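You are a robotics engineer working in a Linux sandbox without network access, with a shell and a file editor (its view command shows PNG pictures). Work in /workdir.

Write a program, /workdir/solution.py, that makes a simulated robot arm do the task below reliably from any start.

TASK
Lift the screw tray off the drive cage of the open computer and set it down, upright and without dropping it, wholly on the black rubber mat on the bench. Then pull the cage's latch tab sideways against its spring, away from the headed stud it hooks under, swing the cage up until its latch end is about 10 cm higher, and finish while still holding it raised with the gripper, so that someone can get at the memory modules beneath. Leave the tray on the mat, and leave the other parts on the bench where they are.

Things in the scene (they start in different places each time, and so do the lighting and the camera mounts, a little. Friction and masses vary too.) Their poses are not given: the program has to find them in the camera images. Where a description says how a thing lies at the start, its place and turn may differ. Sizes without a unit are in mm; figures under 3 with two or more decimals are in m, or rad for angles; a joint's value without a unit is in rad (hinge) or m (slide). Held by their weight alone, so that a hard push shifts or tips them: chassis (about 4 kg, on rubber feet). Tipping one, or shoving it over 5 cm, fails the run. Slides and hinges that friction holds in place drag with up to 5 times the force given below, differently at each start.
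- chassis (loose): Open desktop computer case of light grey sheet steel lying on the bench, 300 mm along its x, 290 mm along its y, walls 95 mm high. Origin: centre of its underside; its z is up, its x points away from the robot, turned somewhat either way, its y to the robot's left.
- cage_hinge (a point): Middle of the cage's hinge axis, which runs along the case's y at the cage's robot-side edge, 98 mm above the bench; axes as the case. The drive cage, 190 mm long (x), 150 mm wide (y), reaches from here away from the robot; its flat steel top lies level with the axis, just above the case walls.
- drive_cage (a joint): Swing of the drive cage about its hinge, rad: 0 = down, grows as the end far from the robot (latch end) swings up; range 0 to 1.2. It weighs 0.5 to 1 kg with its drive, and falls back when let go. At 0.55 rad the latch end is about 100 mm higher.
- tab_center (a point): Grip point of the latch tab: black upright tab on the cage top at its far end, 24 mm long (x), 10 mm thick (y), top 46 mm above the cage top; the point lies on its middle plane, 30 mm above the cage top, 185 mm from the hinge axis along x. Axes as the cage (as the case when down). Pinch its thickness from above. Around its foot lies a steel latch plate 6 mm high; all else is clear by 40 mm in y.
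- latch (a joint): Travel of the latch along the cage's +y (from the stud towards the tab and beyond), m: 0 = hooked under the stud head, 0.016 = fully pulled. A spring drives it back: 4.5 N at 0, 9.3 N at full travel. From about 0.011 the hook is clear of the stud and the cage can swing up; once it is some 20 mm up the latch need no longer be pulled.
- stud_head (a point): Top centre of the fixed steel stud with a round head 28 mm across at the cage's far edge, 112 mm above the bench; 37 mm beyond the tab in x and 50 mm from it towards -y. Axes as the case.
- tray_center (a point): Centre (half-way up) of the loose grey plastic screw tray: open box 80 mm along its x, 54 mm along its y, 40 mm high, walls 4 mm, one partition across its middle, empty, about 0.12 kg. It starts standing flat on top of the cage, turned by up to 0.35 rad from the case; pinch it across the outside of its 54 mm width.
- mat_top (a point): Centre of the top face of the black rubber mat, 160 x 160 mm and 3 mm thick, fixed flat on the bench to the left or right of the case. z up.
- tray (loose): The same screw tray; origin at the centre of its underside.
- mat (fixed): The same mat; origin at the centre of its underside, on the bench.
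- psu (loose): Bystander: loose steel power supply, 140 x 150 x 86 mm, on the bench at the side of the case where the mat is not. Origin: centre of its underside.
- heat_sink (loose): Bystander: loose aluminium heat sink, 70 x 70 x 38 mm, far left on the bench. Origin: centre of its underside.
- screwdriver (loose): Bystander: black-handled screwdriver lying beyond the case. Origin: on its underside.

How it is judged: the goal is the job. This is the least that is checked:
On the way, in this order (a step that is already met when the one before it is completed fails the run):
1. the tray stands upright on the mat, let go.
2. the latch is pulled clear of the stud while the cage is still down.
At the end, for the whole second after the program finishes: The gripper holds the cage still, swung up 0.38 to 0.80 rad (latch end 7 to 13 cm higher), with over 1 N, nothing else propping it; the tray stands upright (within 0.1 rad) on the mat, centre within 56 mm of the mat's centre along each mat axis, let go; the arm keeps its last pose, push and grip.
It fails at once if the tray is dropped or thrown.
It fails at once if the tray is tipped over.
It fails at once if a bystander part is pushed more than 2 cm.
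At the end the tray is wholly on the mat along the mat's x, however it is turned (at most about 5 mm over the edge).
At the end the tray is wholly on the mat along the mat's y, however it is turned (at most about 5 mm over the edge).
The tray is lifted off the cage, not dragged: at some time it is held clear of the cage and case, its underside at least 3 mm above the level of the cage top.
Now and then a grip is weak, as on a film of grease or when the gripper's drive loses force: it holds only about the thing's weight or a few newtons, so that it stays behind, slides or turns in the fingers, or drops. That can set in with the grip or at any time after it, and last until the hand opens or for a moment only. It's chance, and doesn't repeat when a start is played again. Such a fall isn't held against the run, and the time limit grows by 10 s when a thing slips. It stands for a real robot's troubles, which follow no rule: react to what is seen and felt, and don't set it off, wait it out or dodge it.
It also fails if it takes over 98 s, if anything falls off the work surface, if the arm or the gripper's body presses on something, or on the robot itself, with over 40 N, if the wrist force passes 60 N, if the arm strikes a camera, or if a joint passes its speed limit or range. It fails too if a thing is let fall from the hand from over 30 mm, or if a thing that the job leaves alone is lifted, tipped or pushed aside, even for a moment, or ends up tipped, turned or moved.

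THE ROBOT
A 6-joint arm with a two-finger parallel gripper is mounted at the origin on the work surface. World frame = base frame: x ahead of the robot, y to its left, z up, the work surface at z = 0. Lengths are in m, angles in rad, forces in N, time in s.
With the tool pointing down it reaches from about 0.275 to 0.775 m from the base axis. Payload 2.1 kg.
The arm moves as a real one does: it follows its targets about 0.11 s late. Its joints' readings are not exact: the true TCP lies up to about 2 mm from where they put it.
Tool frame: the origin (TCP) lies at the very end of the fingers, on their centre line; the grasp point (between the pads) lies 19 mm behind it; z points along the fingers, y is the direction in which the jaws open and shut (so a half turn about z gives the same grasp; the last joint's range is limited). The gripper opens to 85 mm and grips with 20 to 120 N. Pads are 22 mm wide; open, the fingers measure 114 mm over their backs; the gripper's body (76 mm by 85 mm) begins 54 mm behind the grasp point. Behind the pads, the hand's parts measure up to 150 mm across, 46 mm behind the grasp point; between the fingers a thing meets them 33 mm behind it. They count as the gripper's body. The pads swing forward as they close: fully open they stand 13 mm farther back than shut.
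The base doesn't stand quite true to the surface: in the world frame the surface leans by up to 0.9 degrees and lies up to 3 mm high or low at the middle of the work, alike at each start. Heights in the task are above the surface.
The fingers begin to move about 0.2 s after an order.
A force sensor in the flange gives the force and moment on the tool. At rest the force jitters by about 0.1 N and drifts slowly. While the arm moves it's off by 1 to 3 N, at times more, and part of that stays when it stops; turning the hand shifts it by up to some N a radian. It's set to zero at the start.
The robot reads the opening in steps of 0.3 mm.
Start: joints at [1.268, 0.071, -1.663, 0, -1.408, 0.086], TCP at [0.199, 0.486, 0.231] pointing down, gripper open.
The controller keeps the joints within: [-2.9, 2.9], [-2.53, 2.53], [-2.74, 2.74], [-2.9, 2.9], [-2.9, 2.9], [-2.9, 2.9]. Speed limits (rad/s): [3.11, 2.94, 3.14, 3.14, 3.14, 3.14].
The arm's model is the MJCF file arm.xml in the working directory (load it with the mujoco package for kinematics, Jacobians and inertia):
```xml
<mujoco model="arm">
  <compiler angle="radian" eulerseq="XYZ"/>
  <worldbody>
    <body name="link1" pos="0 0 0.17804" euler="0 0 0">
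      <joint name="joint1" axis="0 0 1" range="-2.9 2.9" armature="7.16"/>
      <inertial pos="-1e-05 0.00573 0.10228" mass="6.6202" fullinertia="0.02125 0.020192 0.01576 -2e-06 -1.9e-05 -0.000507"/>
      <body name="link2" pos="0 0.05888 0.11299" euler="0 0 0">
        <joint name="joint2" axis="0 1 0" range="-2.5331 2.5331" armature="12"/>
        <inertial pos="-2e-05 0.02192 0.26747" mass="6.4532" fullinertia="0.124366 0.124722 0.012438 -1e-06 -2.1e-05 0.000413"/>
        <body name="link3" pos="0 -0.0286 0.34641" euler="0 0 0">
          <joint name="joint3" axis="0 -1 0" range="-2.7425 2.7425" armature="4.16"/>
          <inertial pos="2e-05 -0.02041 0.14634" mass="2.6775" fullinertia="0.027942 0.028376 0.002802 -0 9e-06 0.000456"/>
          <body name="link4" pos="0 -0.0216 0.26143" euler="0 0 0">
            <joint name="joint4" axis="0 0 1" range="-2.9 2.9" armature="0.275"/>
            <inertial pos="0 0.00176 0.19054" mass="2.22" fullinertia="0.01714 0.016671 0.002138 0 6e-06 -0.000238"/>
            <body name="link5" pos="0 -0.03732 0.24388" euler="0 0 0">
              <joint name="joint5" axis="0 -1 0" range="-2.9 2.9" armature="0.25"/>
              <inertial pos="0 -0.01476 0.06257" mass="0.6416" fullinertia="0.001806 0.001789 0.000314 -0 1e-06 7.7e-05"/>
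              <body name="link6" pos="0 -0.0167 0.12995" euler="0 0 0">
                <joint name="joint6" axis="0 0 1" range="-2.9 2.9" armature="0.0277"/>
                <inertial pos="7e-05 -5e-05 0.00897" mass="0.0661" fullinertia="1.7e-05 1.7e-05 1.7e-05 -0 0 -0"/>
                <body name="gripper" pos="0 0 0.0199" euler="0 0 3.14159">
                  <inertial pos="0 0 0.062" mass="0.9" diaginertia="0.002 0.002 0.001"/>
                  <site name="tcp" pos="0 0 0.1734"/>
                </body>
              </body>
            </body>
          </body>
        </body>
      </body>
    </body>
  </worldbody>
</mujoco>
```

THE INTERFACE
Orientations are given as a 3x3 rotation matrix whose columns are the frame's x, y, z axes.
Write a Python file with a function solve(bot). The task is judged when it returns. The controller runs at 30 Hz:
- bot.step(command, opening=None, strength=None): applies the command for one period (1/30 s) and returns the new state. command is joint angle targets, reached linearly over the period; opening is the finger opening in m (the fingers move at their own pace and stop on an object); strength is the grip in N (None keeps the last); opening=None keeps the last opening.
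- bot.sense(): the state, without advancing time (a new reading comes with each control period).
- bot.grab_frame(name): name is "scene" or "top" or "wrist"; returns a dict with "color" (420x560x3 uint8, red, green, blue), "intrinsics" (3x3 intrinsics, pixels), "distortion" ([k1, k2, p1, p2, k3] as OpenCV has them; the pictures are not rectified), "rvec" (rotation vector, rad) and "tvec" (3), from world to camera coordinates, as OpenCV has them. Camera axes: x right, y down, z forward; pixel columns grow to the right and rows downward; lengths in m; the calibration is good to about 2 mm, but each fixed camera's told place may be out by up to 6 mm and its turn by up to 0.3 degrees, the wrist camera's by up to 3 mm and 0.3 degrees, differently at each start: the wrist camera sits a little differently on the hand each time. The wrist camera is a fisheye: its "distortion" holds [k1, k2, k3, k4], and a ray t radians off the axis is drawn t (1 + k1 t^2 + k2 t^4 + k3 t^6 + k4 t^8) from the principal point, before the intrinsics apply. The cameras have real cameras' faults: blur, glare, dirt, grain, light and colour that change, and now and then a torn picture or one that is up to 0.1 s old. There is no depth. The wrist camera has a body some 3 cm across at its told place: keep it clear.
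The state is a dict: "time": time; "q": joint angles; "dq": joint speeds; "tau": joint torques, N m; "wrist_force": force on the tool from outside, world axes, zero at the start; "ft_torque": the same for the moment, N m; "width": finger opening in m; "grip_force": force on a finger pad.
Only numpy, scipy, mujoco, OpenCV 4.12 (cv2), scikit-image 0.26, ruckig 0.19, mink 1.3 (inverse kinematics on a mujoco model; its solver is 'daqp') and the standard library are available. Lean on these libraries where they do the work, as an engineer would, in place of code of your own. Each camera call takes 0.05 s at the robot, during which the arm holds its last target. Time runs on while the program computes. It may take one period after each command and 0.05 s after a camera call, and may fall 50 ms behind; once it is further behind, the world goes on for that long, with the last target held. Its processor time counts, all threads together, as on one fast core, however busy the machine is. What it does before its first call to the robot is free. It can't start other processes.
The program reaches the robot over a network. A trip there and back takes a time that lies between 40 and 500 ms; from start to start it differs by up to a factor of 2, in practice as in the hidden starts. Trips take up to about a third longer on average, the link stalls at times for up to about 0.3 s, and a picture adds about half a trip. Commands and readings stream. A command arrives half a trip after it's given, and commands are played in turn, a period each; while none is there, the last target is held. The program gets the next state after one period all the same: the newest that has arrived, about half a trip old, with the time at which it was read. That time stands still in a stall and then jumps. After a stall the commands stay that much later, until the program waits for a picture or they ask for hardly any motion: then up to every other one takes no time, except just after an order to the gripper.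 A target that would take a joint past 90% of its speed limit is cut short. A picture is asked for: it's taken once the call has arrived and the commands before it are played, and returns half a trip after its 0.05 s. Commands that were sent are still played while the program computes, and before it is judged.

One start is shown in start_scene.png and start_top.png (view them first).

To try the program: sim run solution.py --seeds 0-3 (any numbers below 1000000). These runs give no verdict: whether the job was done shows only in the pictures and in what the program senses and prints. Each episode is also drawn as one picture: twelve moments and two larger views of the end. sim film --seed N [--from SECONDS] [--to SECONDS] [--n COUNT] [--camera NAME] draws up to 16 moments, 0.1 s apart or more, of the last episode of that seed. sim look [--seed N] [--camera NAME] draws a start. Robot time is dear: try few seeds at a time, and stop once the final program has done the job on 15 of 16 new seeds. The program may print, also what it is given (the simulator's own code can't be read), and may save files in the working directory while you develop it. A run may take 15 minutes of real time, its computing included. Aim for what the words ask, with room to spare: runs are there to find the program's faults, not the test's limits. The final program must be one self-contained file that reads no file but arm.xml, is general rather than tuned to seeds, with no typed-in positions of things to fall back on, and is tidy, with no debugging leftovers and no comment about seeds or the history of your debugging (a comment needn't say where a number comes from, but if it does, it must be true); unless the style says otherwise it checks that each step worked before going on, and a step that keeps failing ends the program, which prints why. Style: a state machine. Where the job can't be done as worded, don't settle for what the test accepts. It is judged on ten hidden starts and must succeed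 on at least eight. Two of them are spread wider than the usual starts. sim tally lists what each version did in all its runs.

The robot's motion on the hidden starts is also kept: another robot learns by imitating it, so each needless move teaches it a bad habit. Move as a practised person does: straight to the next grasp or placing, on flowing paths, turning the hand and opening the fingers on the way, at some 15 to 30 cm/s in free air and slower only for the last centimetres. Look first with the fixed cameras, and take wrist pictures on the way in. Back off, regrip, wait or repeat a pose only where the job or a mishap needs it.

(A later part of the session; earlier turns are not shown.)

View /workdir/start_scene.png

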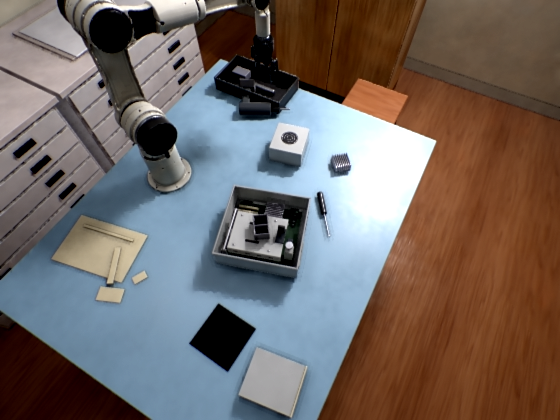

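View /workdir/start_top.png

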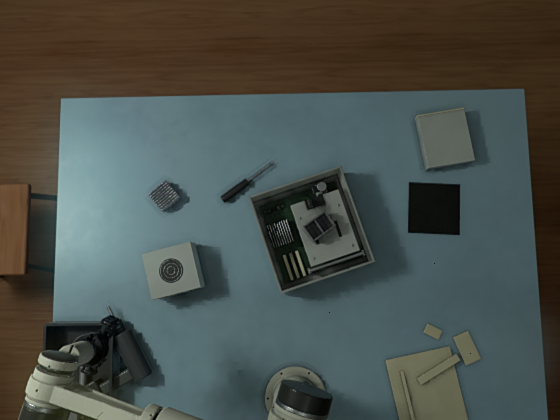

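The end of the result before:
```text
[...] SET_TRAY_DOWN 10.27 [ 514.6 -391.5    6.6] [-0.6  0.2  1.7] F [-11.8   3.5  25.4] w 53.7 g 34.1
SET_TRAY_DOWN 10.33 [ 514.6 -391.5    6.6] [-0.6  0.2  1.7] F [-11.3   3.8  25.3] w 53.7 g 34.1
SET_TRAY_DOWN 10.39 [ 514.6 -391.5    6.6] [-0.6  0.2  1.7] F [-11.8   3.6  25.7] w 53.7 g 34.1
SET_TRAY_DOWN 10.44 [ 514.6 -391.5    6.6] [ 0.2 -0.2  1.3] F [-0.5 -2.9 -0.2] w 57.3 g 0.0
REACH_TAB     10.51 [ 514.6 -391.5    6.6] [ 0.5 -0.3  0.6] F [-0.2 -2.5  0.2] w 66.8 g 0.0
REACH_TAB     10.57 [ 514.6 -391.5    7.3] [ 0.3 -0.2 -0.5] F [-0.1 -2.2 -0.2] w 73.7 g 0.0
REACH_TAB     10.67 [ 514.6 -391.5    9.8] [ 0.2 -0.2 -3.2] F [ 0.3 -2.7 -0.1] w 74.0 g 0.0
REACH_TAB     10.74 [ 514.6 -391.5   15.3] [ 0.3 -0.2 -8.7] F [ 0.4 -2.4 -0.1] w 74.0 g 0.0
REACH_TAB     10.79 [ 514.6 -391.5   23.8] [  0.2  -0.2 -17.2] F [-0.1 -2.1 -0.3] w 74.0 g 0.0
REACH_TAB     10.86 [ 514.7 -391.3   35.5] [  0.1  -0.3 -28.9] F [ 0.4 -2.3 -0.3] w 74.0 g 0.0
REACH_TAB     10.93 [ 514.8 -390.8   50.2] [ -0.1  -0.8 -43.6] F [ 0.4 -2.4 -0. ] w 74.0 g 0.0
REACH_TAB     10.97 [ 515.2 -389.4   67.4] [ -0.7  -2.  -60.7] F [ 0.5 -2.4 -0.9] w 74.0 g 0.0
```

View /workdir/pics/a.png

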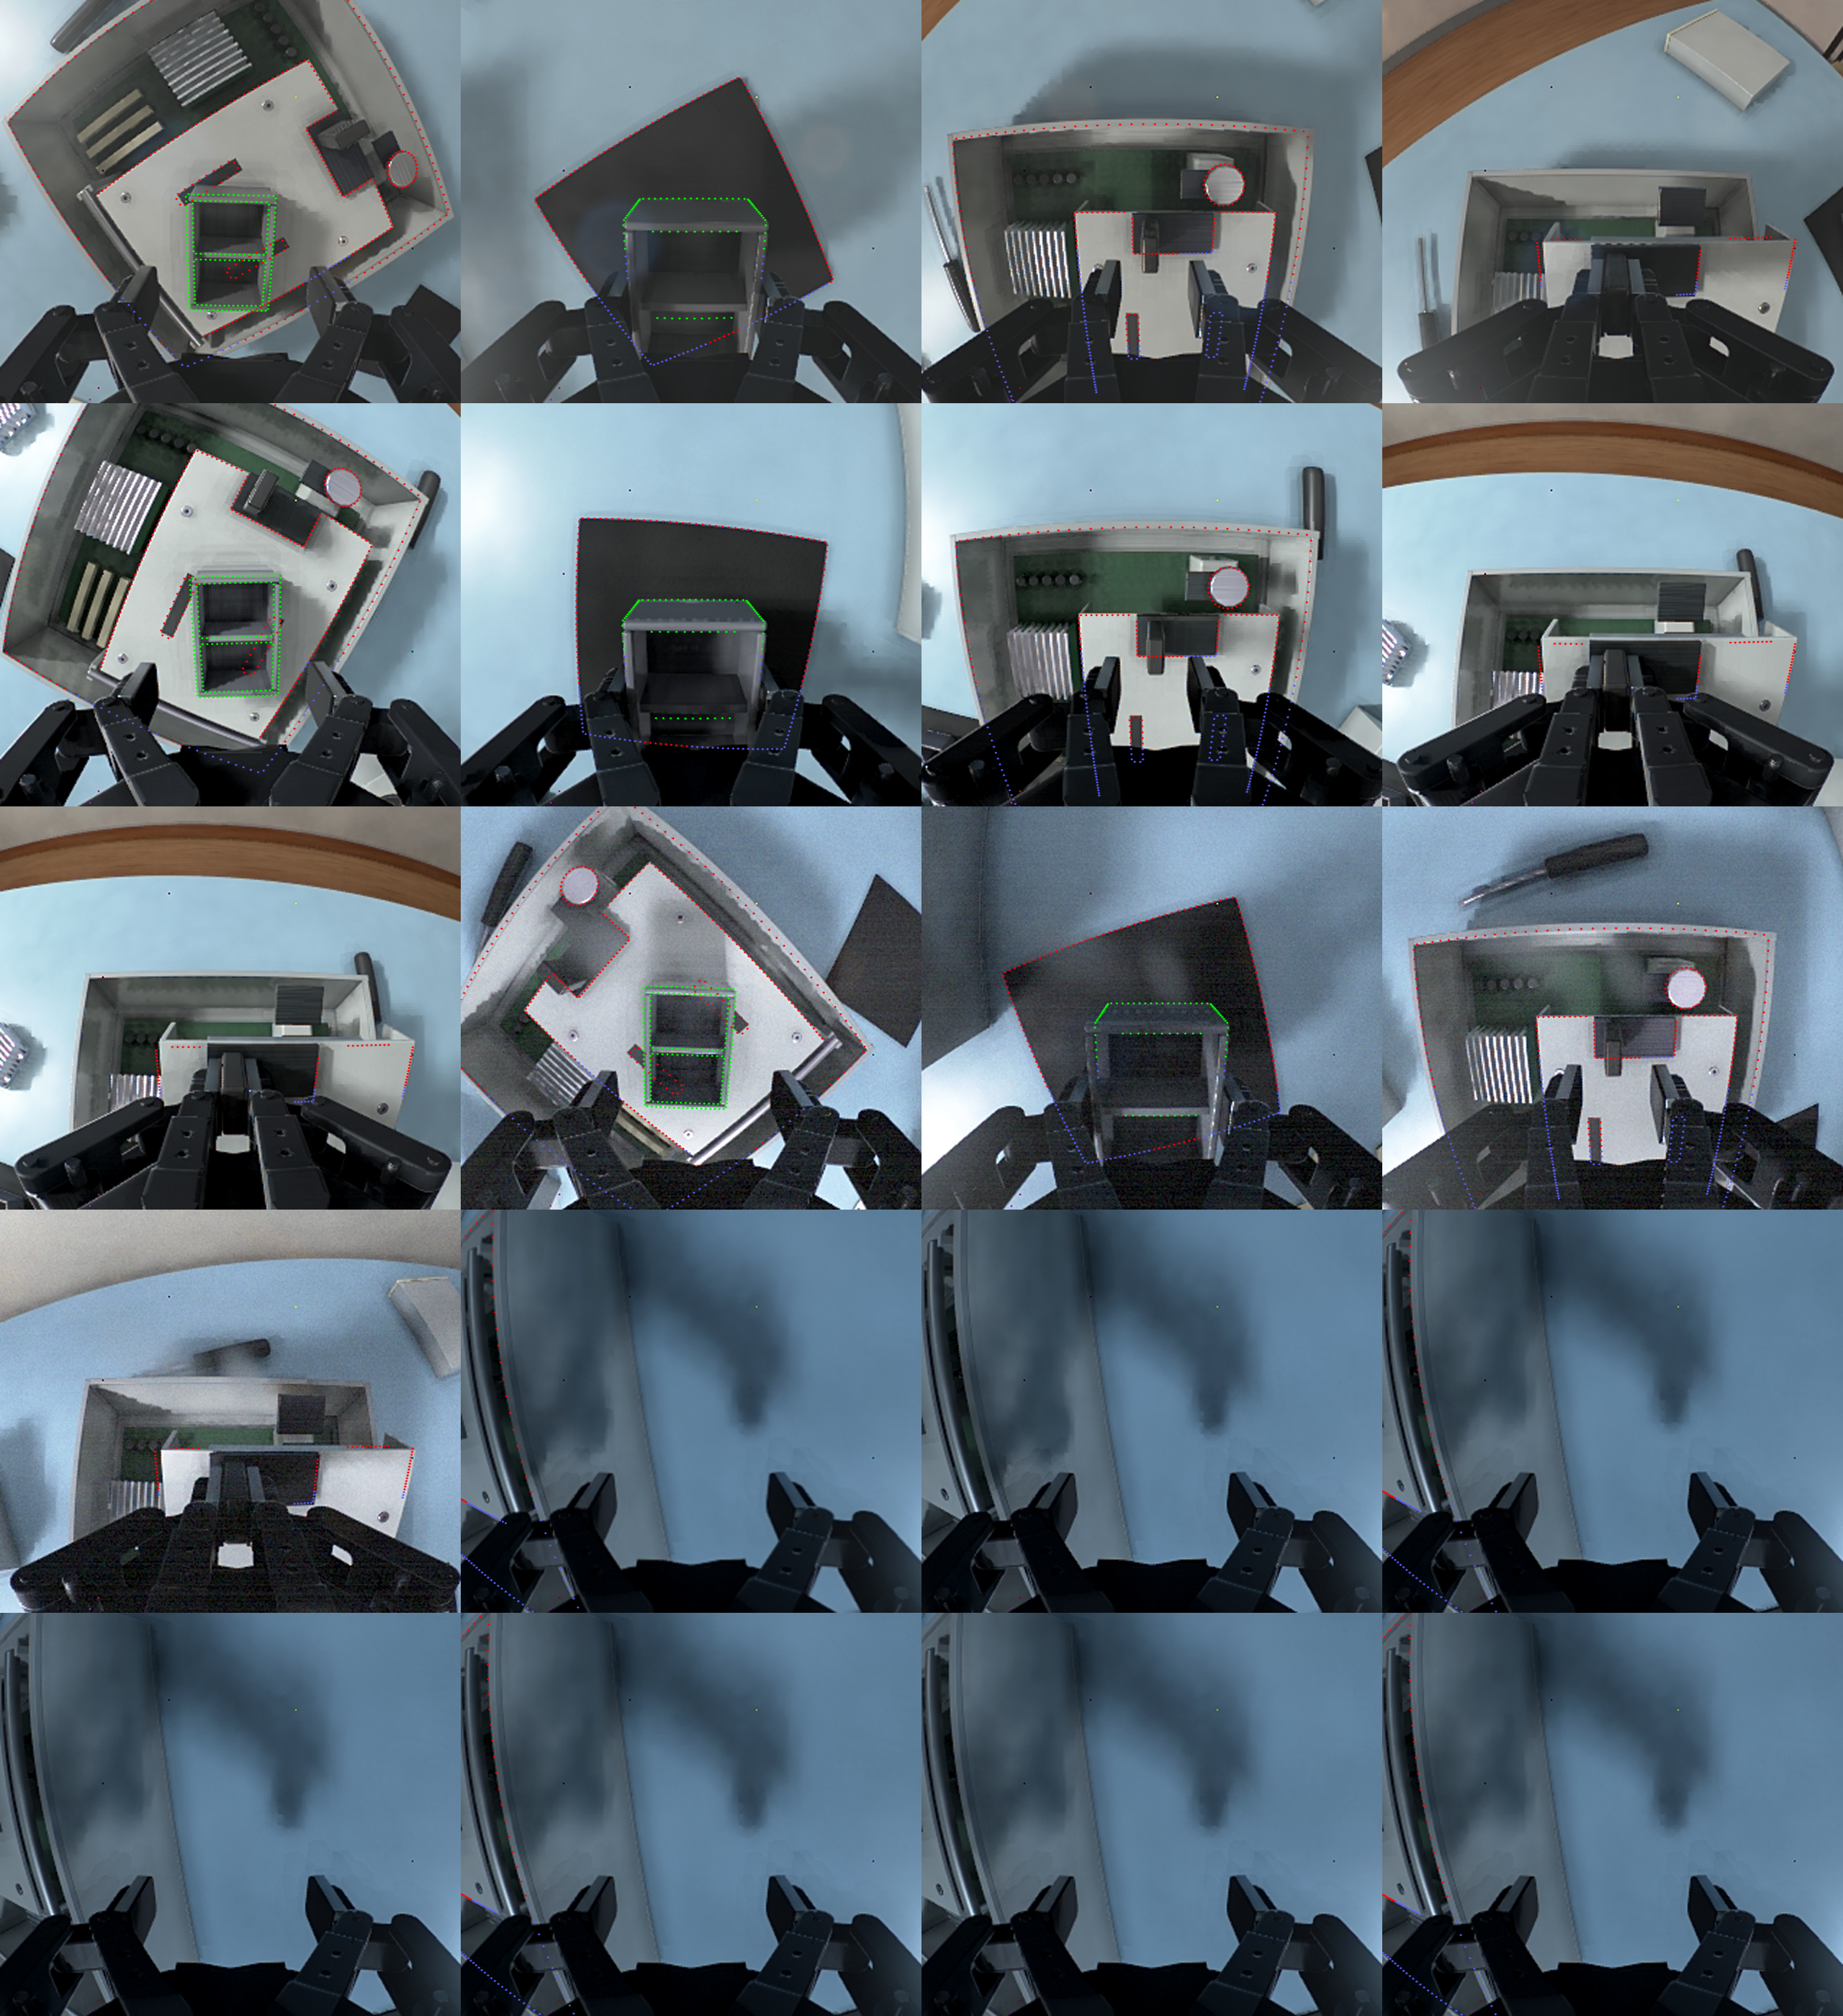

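```bash
cd /workdir; python - <<'E'
import sys;sys.path.insert(0,'dev')
from lg import *
o=load(11208);print({k:o['fr'][1][k][0] for k in('hinge','tray','mat','hand')})
for st,q,kw,s,p,R in o['log'][:110:6]: print(st,p,fk(q).p,q,np.arctan2(R[1,0],R[0,0]))
x,y=.04,.027
rim=np.vstack([rectangle((0,0),(x,y),.04,0,.003),rectangle((0,0),(x-.004,y-.004),.04,-1,.003)])
for k in (8255,10348,10346,10350,10351,11205):
  F=load(k)['fr'];r=F[1];v=View(r['f'],fk(r['s']['q']),r['s']['width']);t0=Pose(*F[2]['tray']);t0=Pose.of(t0.p,v.hand.yaw+wrap(t0.yaw-v.hand.yaw,np.pi))
  t,su=v.refine(rim,t0,[.005,.005,1e-4,1e-4,1e-4,.05],(3,2))
  e=line((-.002,-.017,.036),(-.002,.017,.036),-1,.002)
  d,s2=v.fit(lambda d:placed(e,t.shifted(d[0]*UP)),[.01],(4,2))
  print(k,(t0.inverse()@t).p*1000,su,36+d*1000,s2)
E
```

```text
{'hinge': array([ 0.4098, -0.0089,  0.0985]), 'tray': array([ 0.453 , -0.0581,  0.0984]), 'mat': array([0.4097, 0.3275, 0.0029]), 'hand': array([ 0.453 , -0.0581,  0.1784])}
REACH_TRAY [0.1989 0.4856 0.2309] [0.1989 0.4856 0.2309] [ 1.2685  0.0709 -1.6638  0.0001 -1.4077  0.0865] 1.1819988613402335
REACH_TRAY [0.2022 0.4786 0.2302] [0.2022 0.4786 0.2302] [ 1.2583  0.0562 -1.6805  0.     -1.4057  0.0748] 1.1835250924190786
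REACH_TRAY [0.2155 0.4501 0.2274] [0.2155 0.4501 0.2274] [ 1.2152 -0.0016 -1.745  -0.     -1.3991 -0.004 ] 1.2192084127249294
REACH_TRAY [0.2362 0.4059 0.2232] [0.2362 0.4059 0.2232] [ 1.1406 -0.0856 -1.835  -0.0001 -1.393  -0.2183] 1.3588497483526631
REACH_TRAY [0.2575 0.3603 0.2188] [0.2575 0.3603 0.2188] [ 1.0531 -0.1634 -1.9149 -0.0003 -1.3908 -0.5385] 1.5916644955256438
REACH_TRAY [0.2788 0.3147 0.2144] [0.2788 0.3147 0.2144] [ 0.9543 -0.2299 -1.9812 -0.0004 -1.3909 -0.9391] 1.8934783063287925
REACH_TRAY [0.3001 0.2691 0.21  ] [0.3001 0.2691 0.21  ] [ 0.8443 -0.2823 -2.0332 -0.0005 -1.3911 -1.3985] 2.242831756049182
REACH_TRAY [0.3214 0.2236 0.2056] [0.3214 0.2236 0.2056] [ 0.7244 -0.3174 -2.0699 -0.0006 -1.3893 -1.8938] 2.6182654297972277
REACH_TRAY [0.3427 0.178  0.2012] [0.3427 0.178  0.2012] [ 0.5972 -0.3324 -2.0904 -0.0005 -1.3836 -2.4011] 2.998319932007113
REACH_TRAY [0.3639 0.1324 0.1968] [0.3619 0.1362 0.1968] [ 0.4836 -0.3286 -2.0972 -0.0074 -1.3729 -2.8699] -2.921649428032028
REACH_TRAY [0.3852 0.0868 0.1924] [0.3378 0.1535 0.1831] [ 0.6657 -0.3992 -2.1975 -0.1373 -1.3416 -2.87  ] -2.5967314235078724
REACH_TRAY [0.4065 0.0413 0.188 ] [0.3122 0.1533 0.1578] [ 0.8141 -0.5014 -2.3455 -0.2538 -1.2993 -2.87  ] -2.331570759991881
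REACH_TRAY [ 0.4278 -0.0043  0.1836] [0.3028 0.1425 0.1262] [ 0.8973 -0.5559 -2.4724 -0.3533 -1.2409 -2.87  ] -2.1478059464863817
REACH_TRAY [ 0.4452 -0.0416  0.18  ] [0.3296 0.1234 0.0874] [ 0.8516 -0.4615 -2.5218 -0.4553 -1.1024 -2.87  ] -2.072552151291267
REACH_TRAY [ 0.4525 -0.0572  0.1785] [0.3655 0.1004 0.0534] [ 0.7483 -0.3271 -2.5266 -0.5541 -0.9453 -2.87  ] -2.0643201562309255
SIGHT_TRAY [ 0.453  -0.0581  0.1784] [0.3742 0.094  0.0442] [ 0.7194 -0.2935 -2.5286 -0.5826 -0.9014 -2.87  ] -2.064291117527112
SEEK_TRAY [ 0.453  -0.0581  0.1784] [0.3757 0.0928 0.0425] [ 0.7143 -0.2876 -2.529  -0.5879 -0.8934 -2.87  ] -2.064291117527112
SEEK_TRAY [ 0.453  -0.0581  0.1784] [0.3762 0.0925 0.042 ] [ 0.7127 -0.2858 -2.5291 -0.5894 -0.891  -2.87  ] -2.064291117527112
REACH_TRAY [ 0.4513 -0.056   0.1781] [0.3737 0.0945 0.0418] [ 0.7214 -0.291  -2.5331 -0.5872 -0.8937 -2.87  ] -2.0586594905671944
8255 [-1.4956 -0.0153 -0.0053] 0.7857142857142857 [36.162] 0.5666666666666667
10348 [-0.802  -0.0053 -0.0172] 0.6726190476190477 [35.2546] 0.5666666666666667
10346 [-0.9817 -0.3787 -0.005 ] 0.6547619047619048 [35.2849] 0.5666666666666667
10350 [-0.063  -0.108  -0.0094] 0.8333333333333334 [35.7904] 0.5666666666666667
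10351 [-1.5026 -0.0258 -0.0096] 0.7202380952380952 [38.1082] 0.5666666666666667
11205 [-1.0422  0.0033  0.0098] 0.75 [34.3319] 0.5666666666666667
```

```bash
cd /workdir; PYTHONPATH=dev python - <<'E'
from ed import *
between("TRAY_EDGES = np","MAT_EDGES",'''TRAY_EDGES = np.vstack([
    rectangle((0, 0), TRAY_HALF, TRAY_HEIGHT, 0, 0.003),
    rectangle((0, 0), TRAY_HALF - TRAY_WALL, TRAY_HEIGHT, -1, 0.003),
    outline([(TRAY_WALL / 2, -0.022), (TRAY_WALL / 2, 0.022)], PARTITION_HEIGHT, 1, 0.003),
    outline([(-TRAY_WALL / 2, -0.022), (-TRAY_WALL / 2, 0.022)], PARTITION_HEIGHT, -1, 0.003)])
''')
rep("MAT_HALF, MAT_HEIGHT =","TRAY_HALF = np.array([TRAY_LENGTH, TRAY_WIDTH]) / 2\nPARTITION_HEIGHT = 0.036\nMAT_HALF, MAT_HEIGHT =")
rep('''[line((at, -0.017, z), (at, 0.017, z), -1, 0.003) for at in (x - wall, -wall / 2)])''','''[outline([(at, -0.017), (at, 0.017)], height, -1, 0.003)
                        for at, height in ((x - wall, z), (-wall / 2, PARTITION_HEIGHT))])''')
save()
E
cat > dev/t6.py <<'E'
from lg import *
import solution as S
for k in sys.argv[1:]:
  o=load(k);F=o['fr'];i=[n for n,r in enumerate(F) if r['state']=='SET_TRAY_DOWN'][0];r=F[i];v=View(r['f'],fk(r['s']['q']),r['s']['width'])
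  g=[e for e in o['log'] if e[0]=='SET_TRAY_DOWN'];f0=g[8][3]['wrist_force'][2];c=[fk(e[3]['q']).p[2] for e in g if e[3]['wrist_force'][2]-f0>5]
  m=sight_mat(v,Pose(*r['mat']));u=sight_held_tray(v,1)
  model,sq=held_tray_edges(1),v.hand@FINGERS_DOWN;sc=[]
  for z in np.arange(-18,4,1.5):
    sh=np.mgrid[-3:3.1:1,-3:3.1:1,z:z+.1].reshape(3,-1).T/1000@sq.R.T
    sc.append(v.best_shift(placed(model,sq@Pose.of(-.006*UP)),sh)[1])
  print(k,'contact-mat %.1f'%(1000*(np.median(c)-m.p[2])) if c else '',None if u is None else np.round(sq.inverse()(u)*1000,1),np.round(sc,2))
E
python dev/t6.py 8255 10348 10346 10350 10351 11205
```

```text
8255  [ -3.2   1.7 -10.6] [0.05 0.09 0.17 0.23 0.33 0.5  0.59 0.64 0.75 0.79 0.76 0.73 0.62 0.54 0.46]
10348 contact-mat 7.8 [-2.1 -1.  -7.8] [0.04 0.04 0.05 0.05 0.07 0.07 0.12 0.24 0.34 0.43 0.49 0.52 0.46 0.4  0.33]
10346 contact-mat 7.4 [-1.6 -0.7 -6.7] [0.01 0.06 0.1  0.13 0.2  0.28 0.35 0.39 0.42 0.49 0.59 0.63 0.68 0.64 0.52]
10350 contact-mat 8.3 [-1.2 -0.2 -7.6] [0.12 0.25 0.35 0.38 0.41 0.45 0.47 0.45 0.53 0.61 0.67 0.71 0.67 0.61 0.47]
10351 contact-mat 8.2 [-3.7 -0.7 -7.8] [0.06 0.06 0.08 0.1  0.1  0.09 0.1  0.16 0.28 0.45 0.66 0.75 0.76 0.66 0.52]
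11205  [-1.2 -1.1 -8.1] [0.15 0.23 0.21 0.24 0.29 0.36 0.42 0.43 0.45 0.43 0.5  0.53 0.47 0.41 0.34]
```

```bash
cd /workdir; PYTHONPATH=dev python - <<'E'
from ed import *
rep('''            self.target = pose
''','''            if np.linalg.norm(self.tcp(self.planned).p - pose.p) > 0.004:
                raise GiveUp("the path leaves the arm's reach")
            self.target = pose
''')
rep('''        here, hover = self.arm.target.p, self.over_tray(TRAY_HOVER, self.hinge.yaw)
''','''        # Of the two ways round, take the one that needs least turning now and later and suits the last joint.
        bearing = np.arctan2(self.tray.p[1], self.tray.p[0])
        yaw = np.clip((self.arm.target.yaw + self.hinge.yaw) / 2, bearing - 0.9, bearing + 0.9)
        here, hover = self.arm.target.p, self.over_tray(TRAY_HOVER, yaw)
''')
rep('''        start = self.target.R
        turn = Rotation.from_matrix(goal.R @ start.T).as_rotvec()

        def pose_at(u):
            p = spline(np.interp(u * run[-1], run, t))
            return Pose(p, Rotation.from_rotvec(turn * u * u * (3 - 2 * u)).as_matrix() @ start)
''','''        # Euler angles, so that the hand never turns through "backwards", where the last joint's range ends.
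        start, end = (Rotation.from_matrix((pose @ FINGERS_DOWN).R).as_euler("ZYX") for pose in (self.target, goal))
        turn = end - start

        def pose_at(u):
            return Pose.of(spline(np.interp(u * run[-1], run, t)), *(start + turn * u * u * (3 - 2 * u))) @ FINGERS_DOWN
''')
rep("down = arm.target.shifted(spot - underside - 0.0005 * UP)","down = arm.target.shifted(spot - underside)")
rep("for _ in range(3):\n                arm.settle(0.0008, touches)","while True:\n                arm.settle(0.0005, touches)")
rep("arm.target.shifted(-0.0015 * UP)","arm.target.shifted(-0.001 * UP)")
rep("lowest = spot[2] + TRAY_GRIP_HEIGHT - 0.005","lowest = spot[2] + TRAY_GRIP_HEIGHT - 0.003")
rep("TRAY_OPENING, TRAY_STRENGTH = 0.074, 30","TRAY_OPENING, TRAY_STRENGTH = 0.074, 25")
rep("LATCH_PULL = 0.016","LATCH_PULL = 0.0152")
rep("np.mgrid[-6:6.1:1.2, -3:3.1:1.5, -33:4:1.5]","np.mgrid[-5:3.1:1, -3:3.1:1, -33:4:1.5]")
save()
E
sed -i "s/s=s.bot.sense(),/s=s.bot.sense(),ce=j.arm.camera_error.copy(),swing=j.swing,/" dev/mk.py
cat >> dev/lg.py <<'E'
def view(r):
    if r['cam']!='wrist': return View(r['f'])
    v=View(r['f'],fk(r['s']['q']),r['s']['width']);v.camera=v.camera.shifted(-v.hand.R@r.get('ce',np.zeros(3)));return v
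E
python - <<'E'
s=open('/workdir/dev/lg.py').read();a=s.index("if __name__");b=s.index("def view")
open('/workdir/dev/lg.py','w').write(s[:a]+s[b:]+s[a:b])
E
cat > dev/go.sh <<'E'
cd /workdir; sim run dev/rec.py --seeds $1 > dev/out.txt; grep -v -E "drawn|printed" dev/out.txt | sed 's/(forces smoothed.*limit)//'; grep drawn dev/out.txt | head -1; grep -o '_[0-9]*\.pkl' dev/out.txt | tr -d '_.pkl' | xargs > dev/last
E
python dev/mk.py; sh dev/go.sh 7-12; python dev/sm.py $(cat dev/last) | grep -E "==|SET|PULL|SWING"
```

```text
seed 7: ran (21.24 s, 0.29 s of it while the program computed)
  peaks : {'wrist_N': 28.16, 'joint_speed': 0.59}
    Done: the tray is on the mat and the cage is held up at 0.55 rad.
    /workdir/data/r18455_16076.pkl
seed 8: ran (20.42 s, 0.33 s of it while the program computed)
  peaks : {'wrist_N': 25.61, 'joint_speed': 0.22}
    Done: the tray is on the mat and the cage is held up at 0.56 rad.
    /workdir/data/r18454_16078.pkl
seed 9: ran (20.72 s, 0.35 s of it while the program computed)
  peaks : {'wrist_N': 18.97, 'joint_speed': 0.33}
    Done: the tray is on the mat and the cage is held up at 0.57 rad.
    /workdir/data/r18455_16080.pkl
seed 10: ran (21.12 s, 0.42 s of it while the program computed)
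  peaks : {'wrist_N': 42.55, 'joint_speed': 0.67}
    Done: the tray is on the mat and the cage is held up at 0.55 rad.
    /workdir/data/r18455_16082.pkl
seed 11: ran (20.5 s, 0.42 s of it while the program computed)
  peaks : {'wrist_N': 25.25, 'joint_speed': 0.22}
    Done: the tray is on the mat and the cage is held up at 0.56 rad.
    /workdir/data/r18470_17047.pkl
seed 12: ran (22.45 s, 0.42 s of it while the program computed)
  peaks : {'wrist_N': 41.5, 'joint_speed': 0.24}
    Done: the tray is on the mat and the cage is held up at 0.55 rad.
    /workdir/data/r18471_17050.pkl
6 run
seed 7 drawn, picture: /workdir/pics/film_30_7.png
== 16076 [('SIGHT_TAB', 'top')]
 SET_TRAY_DOWN    8.3- 10.5 min [ -1.8 -10.2  -1.5] max [ 5.1  0.9 28.8] end [-0.6 -3.1 11.1] zmin 11.6
 PULL_LATCH      16.1- 17.0 min [-1.5 -8.9  2.8] max [ 0.4 -4.1  7.3] end [-0.7 -8.6  6.3] zmin 111.1
 SWING_CAGE      17.1- 18.9 min [-0.8 -9.5 -5.7] max [ 5.5 -7.   5.7] end [ 5.2 -8.6 -3. ] zmin 111.1
== 16078 []
 SET_TRAY_DOWN    8.1- 10.4 min [-10.5  -0.8  -0.7] max [ 1.9  5.2 27.2] end [-2.5  2.1  9.7] zmin 7.5
 PULL_LATCH      15.3- 16.2 min [-1.4 -9.8 -1.5] max [ 2.6 -4.1  3. ] end [ 0.1 -9.5  1.2] zmin 111.4
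 SWING_CAGE      16.2- 18.1 min [ -1.2 -10.2  -6.5] max [ 3.6 -7.5  1.6] end [ 2.6 -8.4 -5.9] zmin 111.4
== 16080 [('SIGHT_TAB', 'top')]
 SET_TRAY_DOWN    8.3- 10.6 min [-8.8 -2.1 -1. ] max [ 1.   0.8 19.2] end [0.3 0.3 2. ] zmin 8.4
 PULL_LATCH      15.7- 16.6 min [-2.  -9.3  1.6] max [ 0.6 -4.1  6.3] end [-0.4 -8.7  3.1] zmin 109.9
 SWING_CAGE      16.6- 18.4 min [ -0.8 -10.   -5.2] max [ 6.9 -7.5  3.5] end [ 6.4 -9.2 -2.6] zmin 109.9
== 16082 [('SIGHT_TAB', 'top')]
 SET_TRAY_DOWN    8.2- 10.5 min [ -9.9 -16.   -0.8] max [ 4.2  1.2 46.2] end [-2.8 -4.9 14. ] zmin 8.6
 PULL_LATCH      15.9- 17.0 min [ -2.1 -10.   -0.5] max [ 1.  -5.6  4.8] end [-0.3 -9.7  3.6] zmin 109.7
 SWING_CAGE      17.0- 18.8 min [ -0.2 -10.5  -8. ] max [ 7.4 -8.6  3.6] end [ 7.3 -9.3 -7.1] zmin 109.7
== 17047 [('SIGHT_TAB', 'top')]
 SET_TRAY_DOWN    7.8- 10.2 min [-6.  -8.9 -1. ] max [ 1.5  2.  33.4] end [1.1 0.6 2.9] zmin 9.2
 PULL_LATCH      15.3- 16.3 min [-1.9 -9.6  3.5] max [ 1.1 -4.9  6.9] end [-0.1 -9.3  6.7] zmin 110.2
 SWING_CAGE      16.4- 18.2 min [ -0.6 -10.4  -5. ] max [ 6.  -8.5  6.6] end [  5.4 -10.2  -3.9] zmin 110.3
== 17050 [('SIGHT_TAB', 'top')]
 SET_TRAY_DOWN    8.3- 11.1 min [ -8.2 -17.8  -1.3] max [ 1.5  1.2 48.5] end [-3.1 -6.6 13.1] zmin 14.3
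 PULL_LATCH      16.9- 18.0 min [-1.7 -9.3  0.7] max [ 0.5 -4.6  4.7] end [-1.  -9.1  4.5] zmin 112.2
 SWING_CAGE      18.0- 19.9 min [-2.1 -9.8 -7. ] max [ 4.9 -7.7  3.8] end [ 4.6 -9.1 -6.3] zmin 112.3
```

```bash
cd /workdir; python dev/t6.py $(cat dev/last) | cut -c1-48; python dev/lg.py 17050 9.7 11.2 1;python dev/lg.py 16082 9.6 10.6 1
```

```text
16076 contact-mat 7.9 [-1.2  0.5 -7.7] [0.24 0.2
16078 contact-mat 8.3 [-0.9  0.7 -7.9] [0.13 0.2
16080 contact-mat 7.2 [-0.6 -1.6 -7.9] [0.19 0.2
16082 contact-mat 7.9 [-1.3  1.7 -6.5] [0.08 0.1
17047 contact-mat 7.7 [-4.  -0.8 -7.2] [0.02 0.0
17050 contact-mat 10.8 [-1.3  0.2 -8.5] [0.34 0.
SET_TRAY_DOWN 9.73 [401.2 446.6  30.4] [ 0.5  1.6 23.1] F [-0.4  2.1  0. ] w 53.7 g 26.6
SET_TRAY_DOWN 9.77 [401.2 446.5  27.5] [ 0.5  1.7 26. ] F [-0.5  2.4 -0.7] w 53.7 g 27.0
SET_TRAY_DOWN 9.80 [401.1 446.5  24.7] [ 0.5  1.8 28.8] F [-0.3  1.7 -0.4] w 53.7 g 27.1
SET_TRAY_DOWN 9.83 [401.1 446.4  22.2] [ 0.6  1.8 31.3] F [-0.4  2.1 -0.1] w 53.7 g 21.7
SET_TRAY_DOWN 9.87 [401.1 446.4  20. ] [ 0.6  1.9 33.5] F [-0.3  2.  -0.1] w 53.7 g 13.5
SET_TRAY_DOWN 9.90 [401.1 446.4  18.1] [ 0.6  1.9 35.2] F [-0.6  1.8 -0. ] w 53.7 g 12.4
SET_TRAY_DOWN 9.93 [401.1 446.3  16.7] [ 0.6  2.  36.4] F [-0.7  2.1  0.4] w 53.7 g 11.4
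SET_TRAY_DOWN 9.97 [401.1 446.3  15.7] [ 0.6  2.  36.9] F [-0.5  2.8  0.1] w 53.5 g 35.4
SET_TRAY_DOWN 10.00 [401.1 446.3  15. ] [ 0.6  1.9 36.8] F [-0.5  2.7 -0.1] w 53.5 g 35.4
SET_TRAY_DOWN 10.03 [401.1 446.3  14.6] [ 0.6  1.9 36.1] F [ 0.1  2.3 -0.6] w 53.5 g 35.4
SET_TRAY_DOWN 10.07 [401.1 446.3  14.4] [ 0.6  1.8 34.8] F [-0.3  2.1 -1. ] w 53.5 g 35.4
SET_TRAY_DOWN 10.10 [401.1 446.3  14.3] [ 0.5  1.6 32.9] F [-0.2  2.7 -1.4] w 53.5 g 35.4
SET_TRAY_DOWN 10.12 [401.1 446.3  14.3] [ 0.5  1.5 31.2] F [ 0.5  2.7 -1.1] w 53.5 g 35.4
SET_TRAY_DOWN 10.16 [401.1 446.3  14.3] [ 0.4  1.3 28.7] F [ 0.2  3.2 -0.8] w 53.5 g 35.4
SET_TRAY_DOWN 10.19 [401.1 446.3  14.3] [ 0.3  1.  25.8] F [ 0.3  2.3 -0.4] w 53.5 g 35.4
SET_TRAY_DOWN 10.22 [401.1 446.3  14.3] [ 0.2  0.7 22.8] F [ 0.1  2.9 -1.2] w 53.5 g 35.4
SET_TRAY_DOWN 10.26 [401.1 446.3  14.3] [ 0.2  0.4 19.7] F [-0.2  3.1 -1.4] w 53.5 g 35.4
SET_TRAY_DOWN 10.28 [401.1 446.3  14.3] [ 0.1  0.3 18.1] F [ 0.3  2.4 -2.1] w 53.5 g 35.4
SET_TRAY_DOWN 10.31 [401.1 446.3  14.3] [ 0.1  0.1 15. ] F [ 0.9  2.4 -1.1] w 53.5 g 35.4
SET_TRAY_DOWN 10.34 [401.1 446.3  14.3] [-0.  -0.1 12.1] F [-0.4  2.3 -0.7] w 53.5 g 35.4
SET_TRAY_DOWN 10.38 [401.1 446.3  14.3] [-0.1 -0.3  9.3] F [-0.9  2.4 -0.9] w 53.5 g 35.4
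SET_TRAY_DOWN 10.41 [401.1 446.3  14.3] [-0.1 -0.4  6.8] F [-0.5  2.6 -0.8] w 53.5 g 35.4
SET_TRAY_DOWN 10.46 [401.1 446.3  14.3] [-0.1 -0.5  3.8] F [1.  1.9 4.6] w 53.5 g 36.4
SET_TRAY_DOWN 10.49 [401.1 446.3  14.3] [ 0.3 -0.5  3. ] F [-3.7 -7.9 47.7] w 53.5 g 41.9
SET_TRAY_DOWN 10.53 [401.1 446.3  14.3] [ 0.4 -0.5  3.1] F [ -7.7 -11.3  37.2] w 53.5 g 40.2
SET_TRAY_DOWN 10.56 [401.1 446.3  14.3] [ 0.3 -0.5  3.1] F [ -7.2 -12.   35.6] w 53.5 g 40.0
SET_TRAY_DOWN 10.59 [401.1 446.3  14.3] [ 0.3 -0.5  3.1] F [ -7.3 -12.5  36.2] w 53.5 g 40.0
SET_TRAY_DOWN 10.62 [401.1 446.3  14.3] [ 0.4 -0.5  3.1] F [ -7.9 -13.3  36.2] w 53.5 g 40.0
SET_TRAY_DOWN 10.66 [401.1 446.3  14.3] [ 0.3 -0.5  3.1] F [ -8.2 -14.   37.4] w 53.5 g 40.1
SET_TRAY_DOWN 10.69 [401.1 446.3  14.3] [ 0.3 -0.5  3.1] F [ -7.8 -14.   37.2] w 53.5 g 40.1
SET_TRAY_DOWN 10.72 [401.1 446.3  14.3] [ 0.4 -0.5  3.1] F [ -8.  -14.6  37.4] w 53.5 g 40.1
SET_TRAY_DOWN 10.72 [401.1 446.3  14.3] [ 0.4 -0.5  3.1] F [ -8.  -14.6  37.4] w 53.5 g 40.1
SET_TRAY_DOWN 10.72 [401.1 446.3  14.3] [ 0.4 -0.5  3.1] F [ -8.  -14.6  37.4] w 53.5 g 40.1
SET_TRAY_DOWN 10.72 [401.1 446.3  14.3] [ 0.4 -0.5  3.1] F [ -8.  -14.6  37.4] w 53.5 g 40.1
SET_TRAY_DOWN 10.75 [401.1 446.3  14.3] [ 0.4 -0.5  3.1] F [ -8.1 -14.5  37.3] w 53.5 g 40.1
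SET_TRAY_DOWN 10.78 [401.1 446.3  14.3] [ 0.4 -0.5  3.1] F [ -8.4 -14.6  37.7] w 53.5 g 40.1
SET_TRAY_DOWN 10.82 [401.1 446.3  14.3] [ 0.4 -0.5  3.1] F [ -8.4 -15.   37.4] w 53.5 g 40.1
SET_TRAY_DOWN 10.85 [401.1 446.3  14.3] [ 0.4 -0.5  3.1] F [ -8.2 -15.   37.5] w 53.5 g 40.1
SET_TRAY_DOWN 10.98 [401.1 446.3  14.3] [ 0.4 -0.5  3.1] F [ -8.6 -15.   37.4] w 53.5 g 40.1
SET_TRAY_DOWN 11.02 [401.1 446.3  14.3] [ 0.4 -0.5  3.1] F [ -8.5 -15.1  37.5] w 53.5 g 40.1
SET_TRAY_DOWN 11.07 [401.1 446.3  14.3] [ 0.3 -0.5  3.1] F [ -8.5 -14.7  37.4] w 53.5 g 40.1
SET_TRAY_DOWN 11.10 [401.1 446.3  14.3] [0.6 0.3 2.6] F [-1.5  0.4 -0.5] w 56.0 g 0.0
SET_TRAY_DOWN 11.13 [401.1 446.3  14.3] [0.9 1.2 1.8] F [-0.5  2.7 -0. ] w 60.7 g 0.0
REACH_TAB     11.17 [401.1 446.3  14.4] [0.7 0.7 0.9] F [-0.7  1.2 -0.3] w 65.4 g 0.0
REACH_TAB     11.18 [401.1 446.3  14.5] [0.7 0.6 0.6] F [-0.6  1.5 -0.6] w 66.5 g 0.0
SET_TRAY_DOWN 9.63 [355.5 375.6   9.6] [-1.   0.6 31.5] F [ 1.7  3.7 -0.7] w 53.7 g 26.5
SET_TRAY_DOWN 9.67 [355.5 375.6   9.1] [-1.   0.6 29.3] F [1.8 2.9 0.2] w 53.7 g 26.5
SET_TRAY_DOWN 9.70 [355.5 375.6   8.7] [-0.9  0.5 26.6] F [ 1.8  2.5 -0.3] w 53.7 g 26.5
SET_TRAY_DOWN 9.74 [355.5 375.6   8.6] [-0.7  0.2 22.7] F [ 2.   2.2 -0.7] w 53.7 g 26.5
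SET_TRAY_DOWN 9.78 [355.5 375.6   8.6] [-0.6  0.1 19.5] F [ 1.9  2.  -0.3] w 53.7 g 26.5
SET_TRAY_DOWN 9.81 [355.5 375.6   8.6] [-0.6 -0.1 16.3] F [ 1.3  2.4 -1. ] w 53.7 g 26.5
SET_TRAY_DOWN 9.84 [355.5 375.6   8.6] [-0.5 -0.2 13.2] F [ 1.4  3.  -0.3] w 53.7 g 26.5
SET_TRAY_DOWN 9.85 [355.5 375.6   8.6] [-0.5 -0.3 12.4] F [ 1.2  2.6 -0.6] w 53.7 g 26.5
SET_TRAY_DOWN 9.88 [355.5 375.6   8.6] [-0.4 -0.4  9.6] F [ 0.9  2.4 -0.9] w 53.7 g 26.5
SET_TRAY_DOWN 9.92 [355.5 375.6   8.6] [-0.4 -0.5  7.1] F [ 1.9  2.4 -1. ] w 53.7 g 26.5
SET_TRAY_DOWN 9.96 [355.5 375.6   8.6] [-0.4 -0.6  4.4] F [ 2.   2.3 -0.4] w 53.7 g 26.5
SET_TRAY_DOWN 9.99 [355.5 375.6   8.6] [-0.2 -0.6  2.8] F [ 5.6 -1.7 13.9] w 53.7 g 28.3
SET_TRAY_DOWN 10.03 [355.5 375.6   8.6] [ 0.1 -0.7  2.2] F [-4.7 -7.9 45.4] w 53.7 g 32.1
SET_TRAY_DOWN 10.06 [355.5 375.6   8.6] [ 0.1 -0.7  2.2] F [ -6.8 -11.1  40.1] w 53.7 g 31.4
SET_TRAY_DOWN 10.09 [355.5 375.6   8.6] [ 0.2 -0.7  2.3] F [ -7.7 -11.1  37.4] w 53.7 g 31.1
SET_TRAY_DOWN 10.12 [355.5 375.6   8.6] [ 0.1 -0.7  2.2] F [ -7.2 -11.1  37.5] w 53.7 g 31.1
SET_TRAY_DOWN 10.15 [355.5 375.6   8.6] [ 0.2 -0.7  2.2] F [ -7.4 -12.2  37.9] w 53.7 g 31.1
SET_TRAY_DOWN 10.18 [355.5 375.6   8.6] [ 0.2 -0.7  2.2] F [ -7.7 -12.4  38.1] w 53.7 g 31.1
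SET_TRAY_DOWN 10.21 [355.5 375.6   8.6] [ 0.2 -0.7  2.2] F [ -8.  -12.8  38.5] w 53.7 g 31.2
SET_TRAY_DOWN 10.24 [355.5 375.6   8.6] [ 0.2 -0.6  2.3] F [ -7.7 -13.4  38.4] w 53.7 g 31.2
SET_TRAY_DOWN 10.28 [355.5 375.6   8.6] [ 0.2 -0.7  2.2] F [ -7.9 -12.9  38.6] w 53.7 g 31.2
SET_TRAY_DOWN 10.32 [355.5 375.6   8.6] [ 0.2 -0.6  2.3] F [ -8.1 -13.1  38.8] w 53.7 g 31.2
SET_TRAY_DOWN 10.35 [355.5 375.6   8.6] [ 0.2 -0.7  2.2] F [ -8.5 -13.3  38.8] w 53.7 g 31.2
SET_TRAY_DOWN 10.40 [355.5 375.6   8.6] [ 0.2 -0.7  2.2] F [ -8.4 -12.9  38.9] w 53.7 g 31.2
SET_TRAY_DOWN 10.43 [355.5 375.6   8.6] [ 0.2 -0.6  2.2] F [ -7.9 -13.6  38.8] w 53.7 g 31.2
SET_TRAY_DOWN 10.47 [355.5 375.6   8.6] [ 0.2 -0.6  2.2] F [ -8.5 -13.3  39.2] w 53.7 g 31.2
SET_TRAY_DOWN 10.50 [355.5 375.6   8.6] [0.6 0.5 1.8] F [2.2 3.2 0.8] w 57.3 g 0.0
SET_TRAY_DOWN 10.53 [355.5 375.6   8.6] [0.8 0.9 1.1] F [ 2.   2.8 -0.1] w 62.0 g 0.0
REACH_TAB     10.57 [355.5 375.6   8.6] [0.6 0.5 0.6] F [ 1.9  2.1 -0.8] w 66.8 g 0.0
REACH_TAB     10.58 [355.5 375.6   8.8] [0.5 0.4 0.2] F [ 1.9  2.5 -0.1] w 69.0 g 0.0
```

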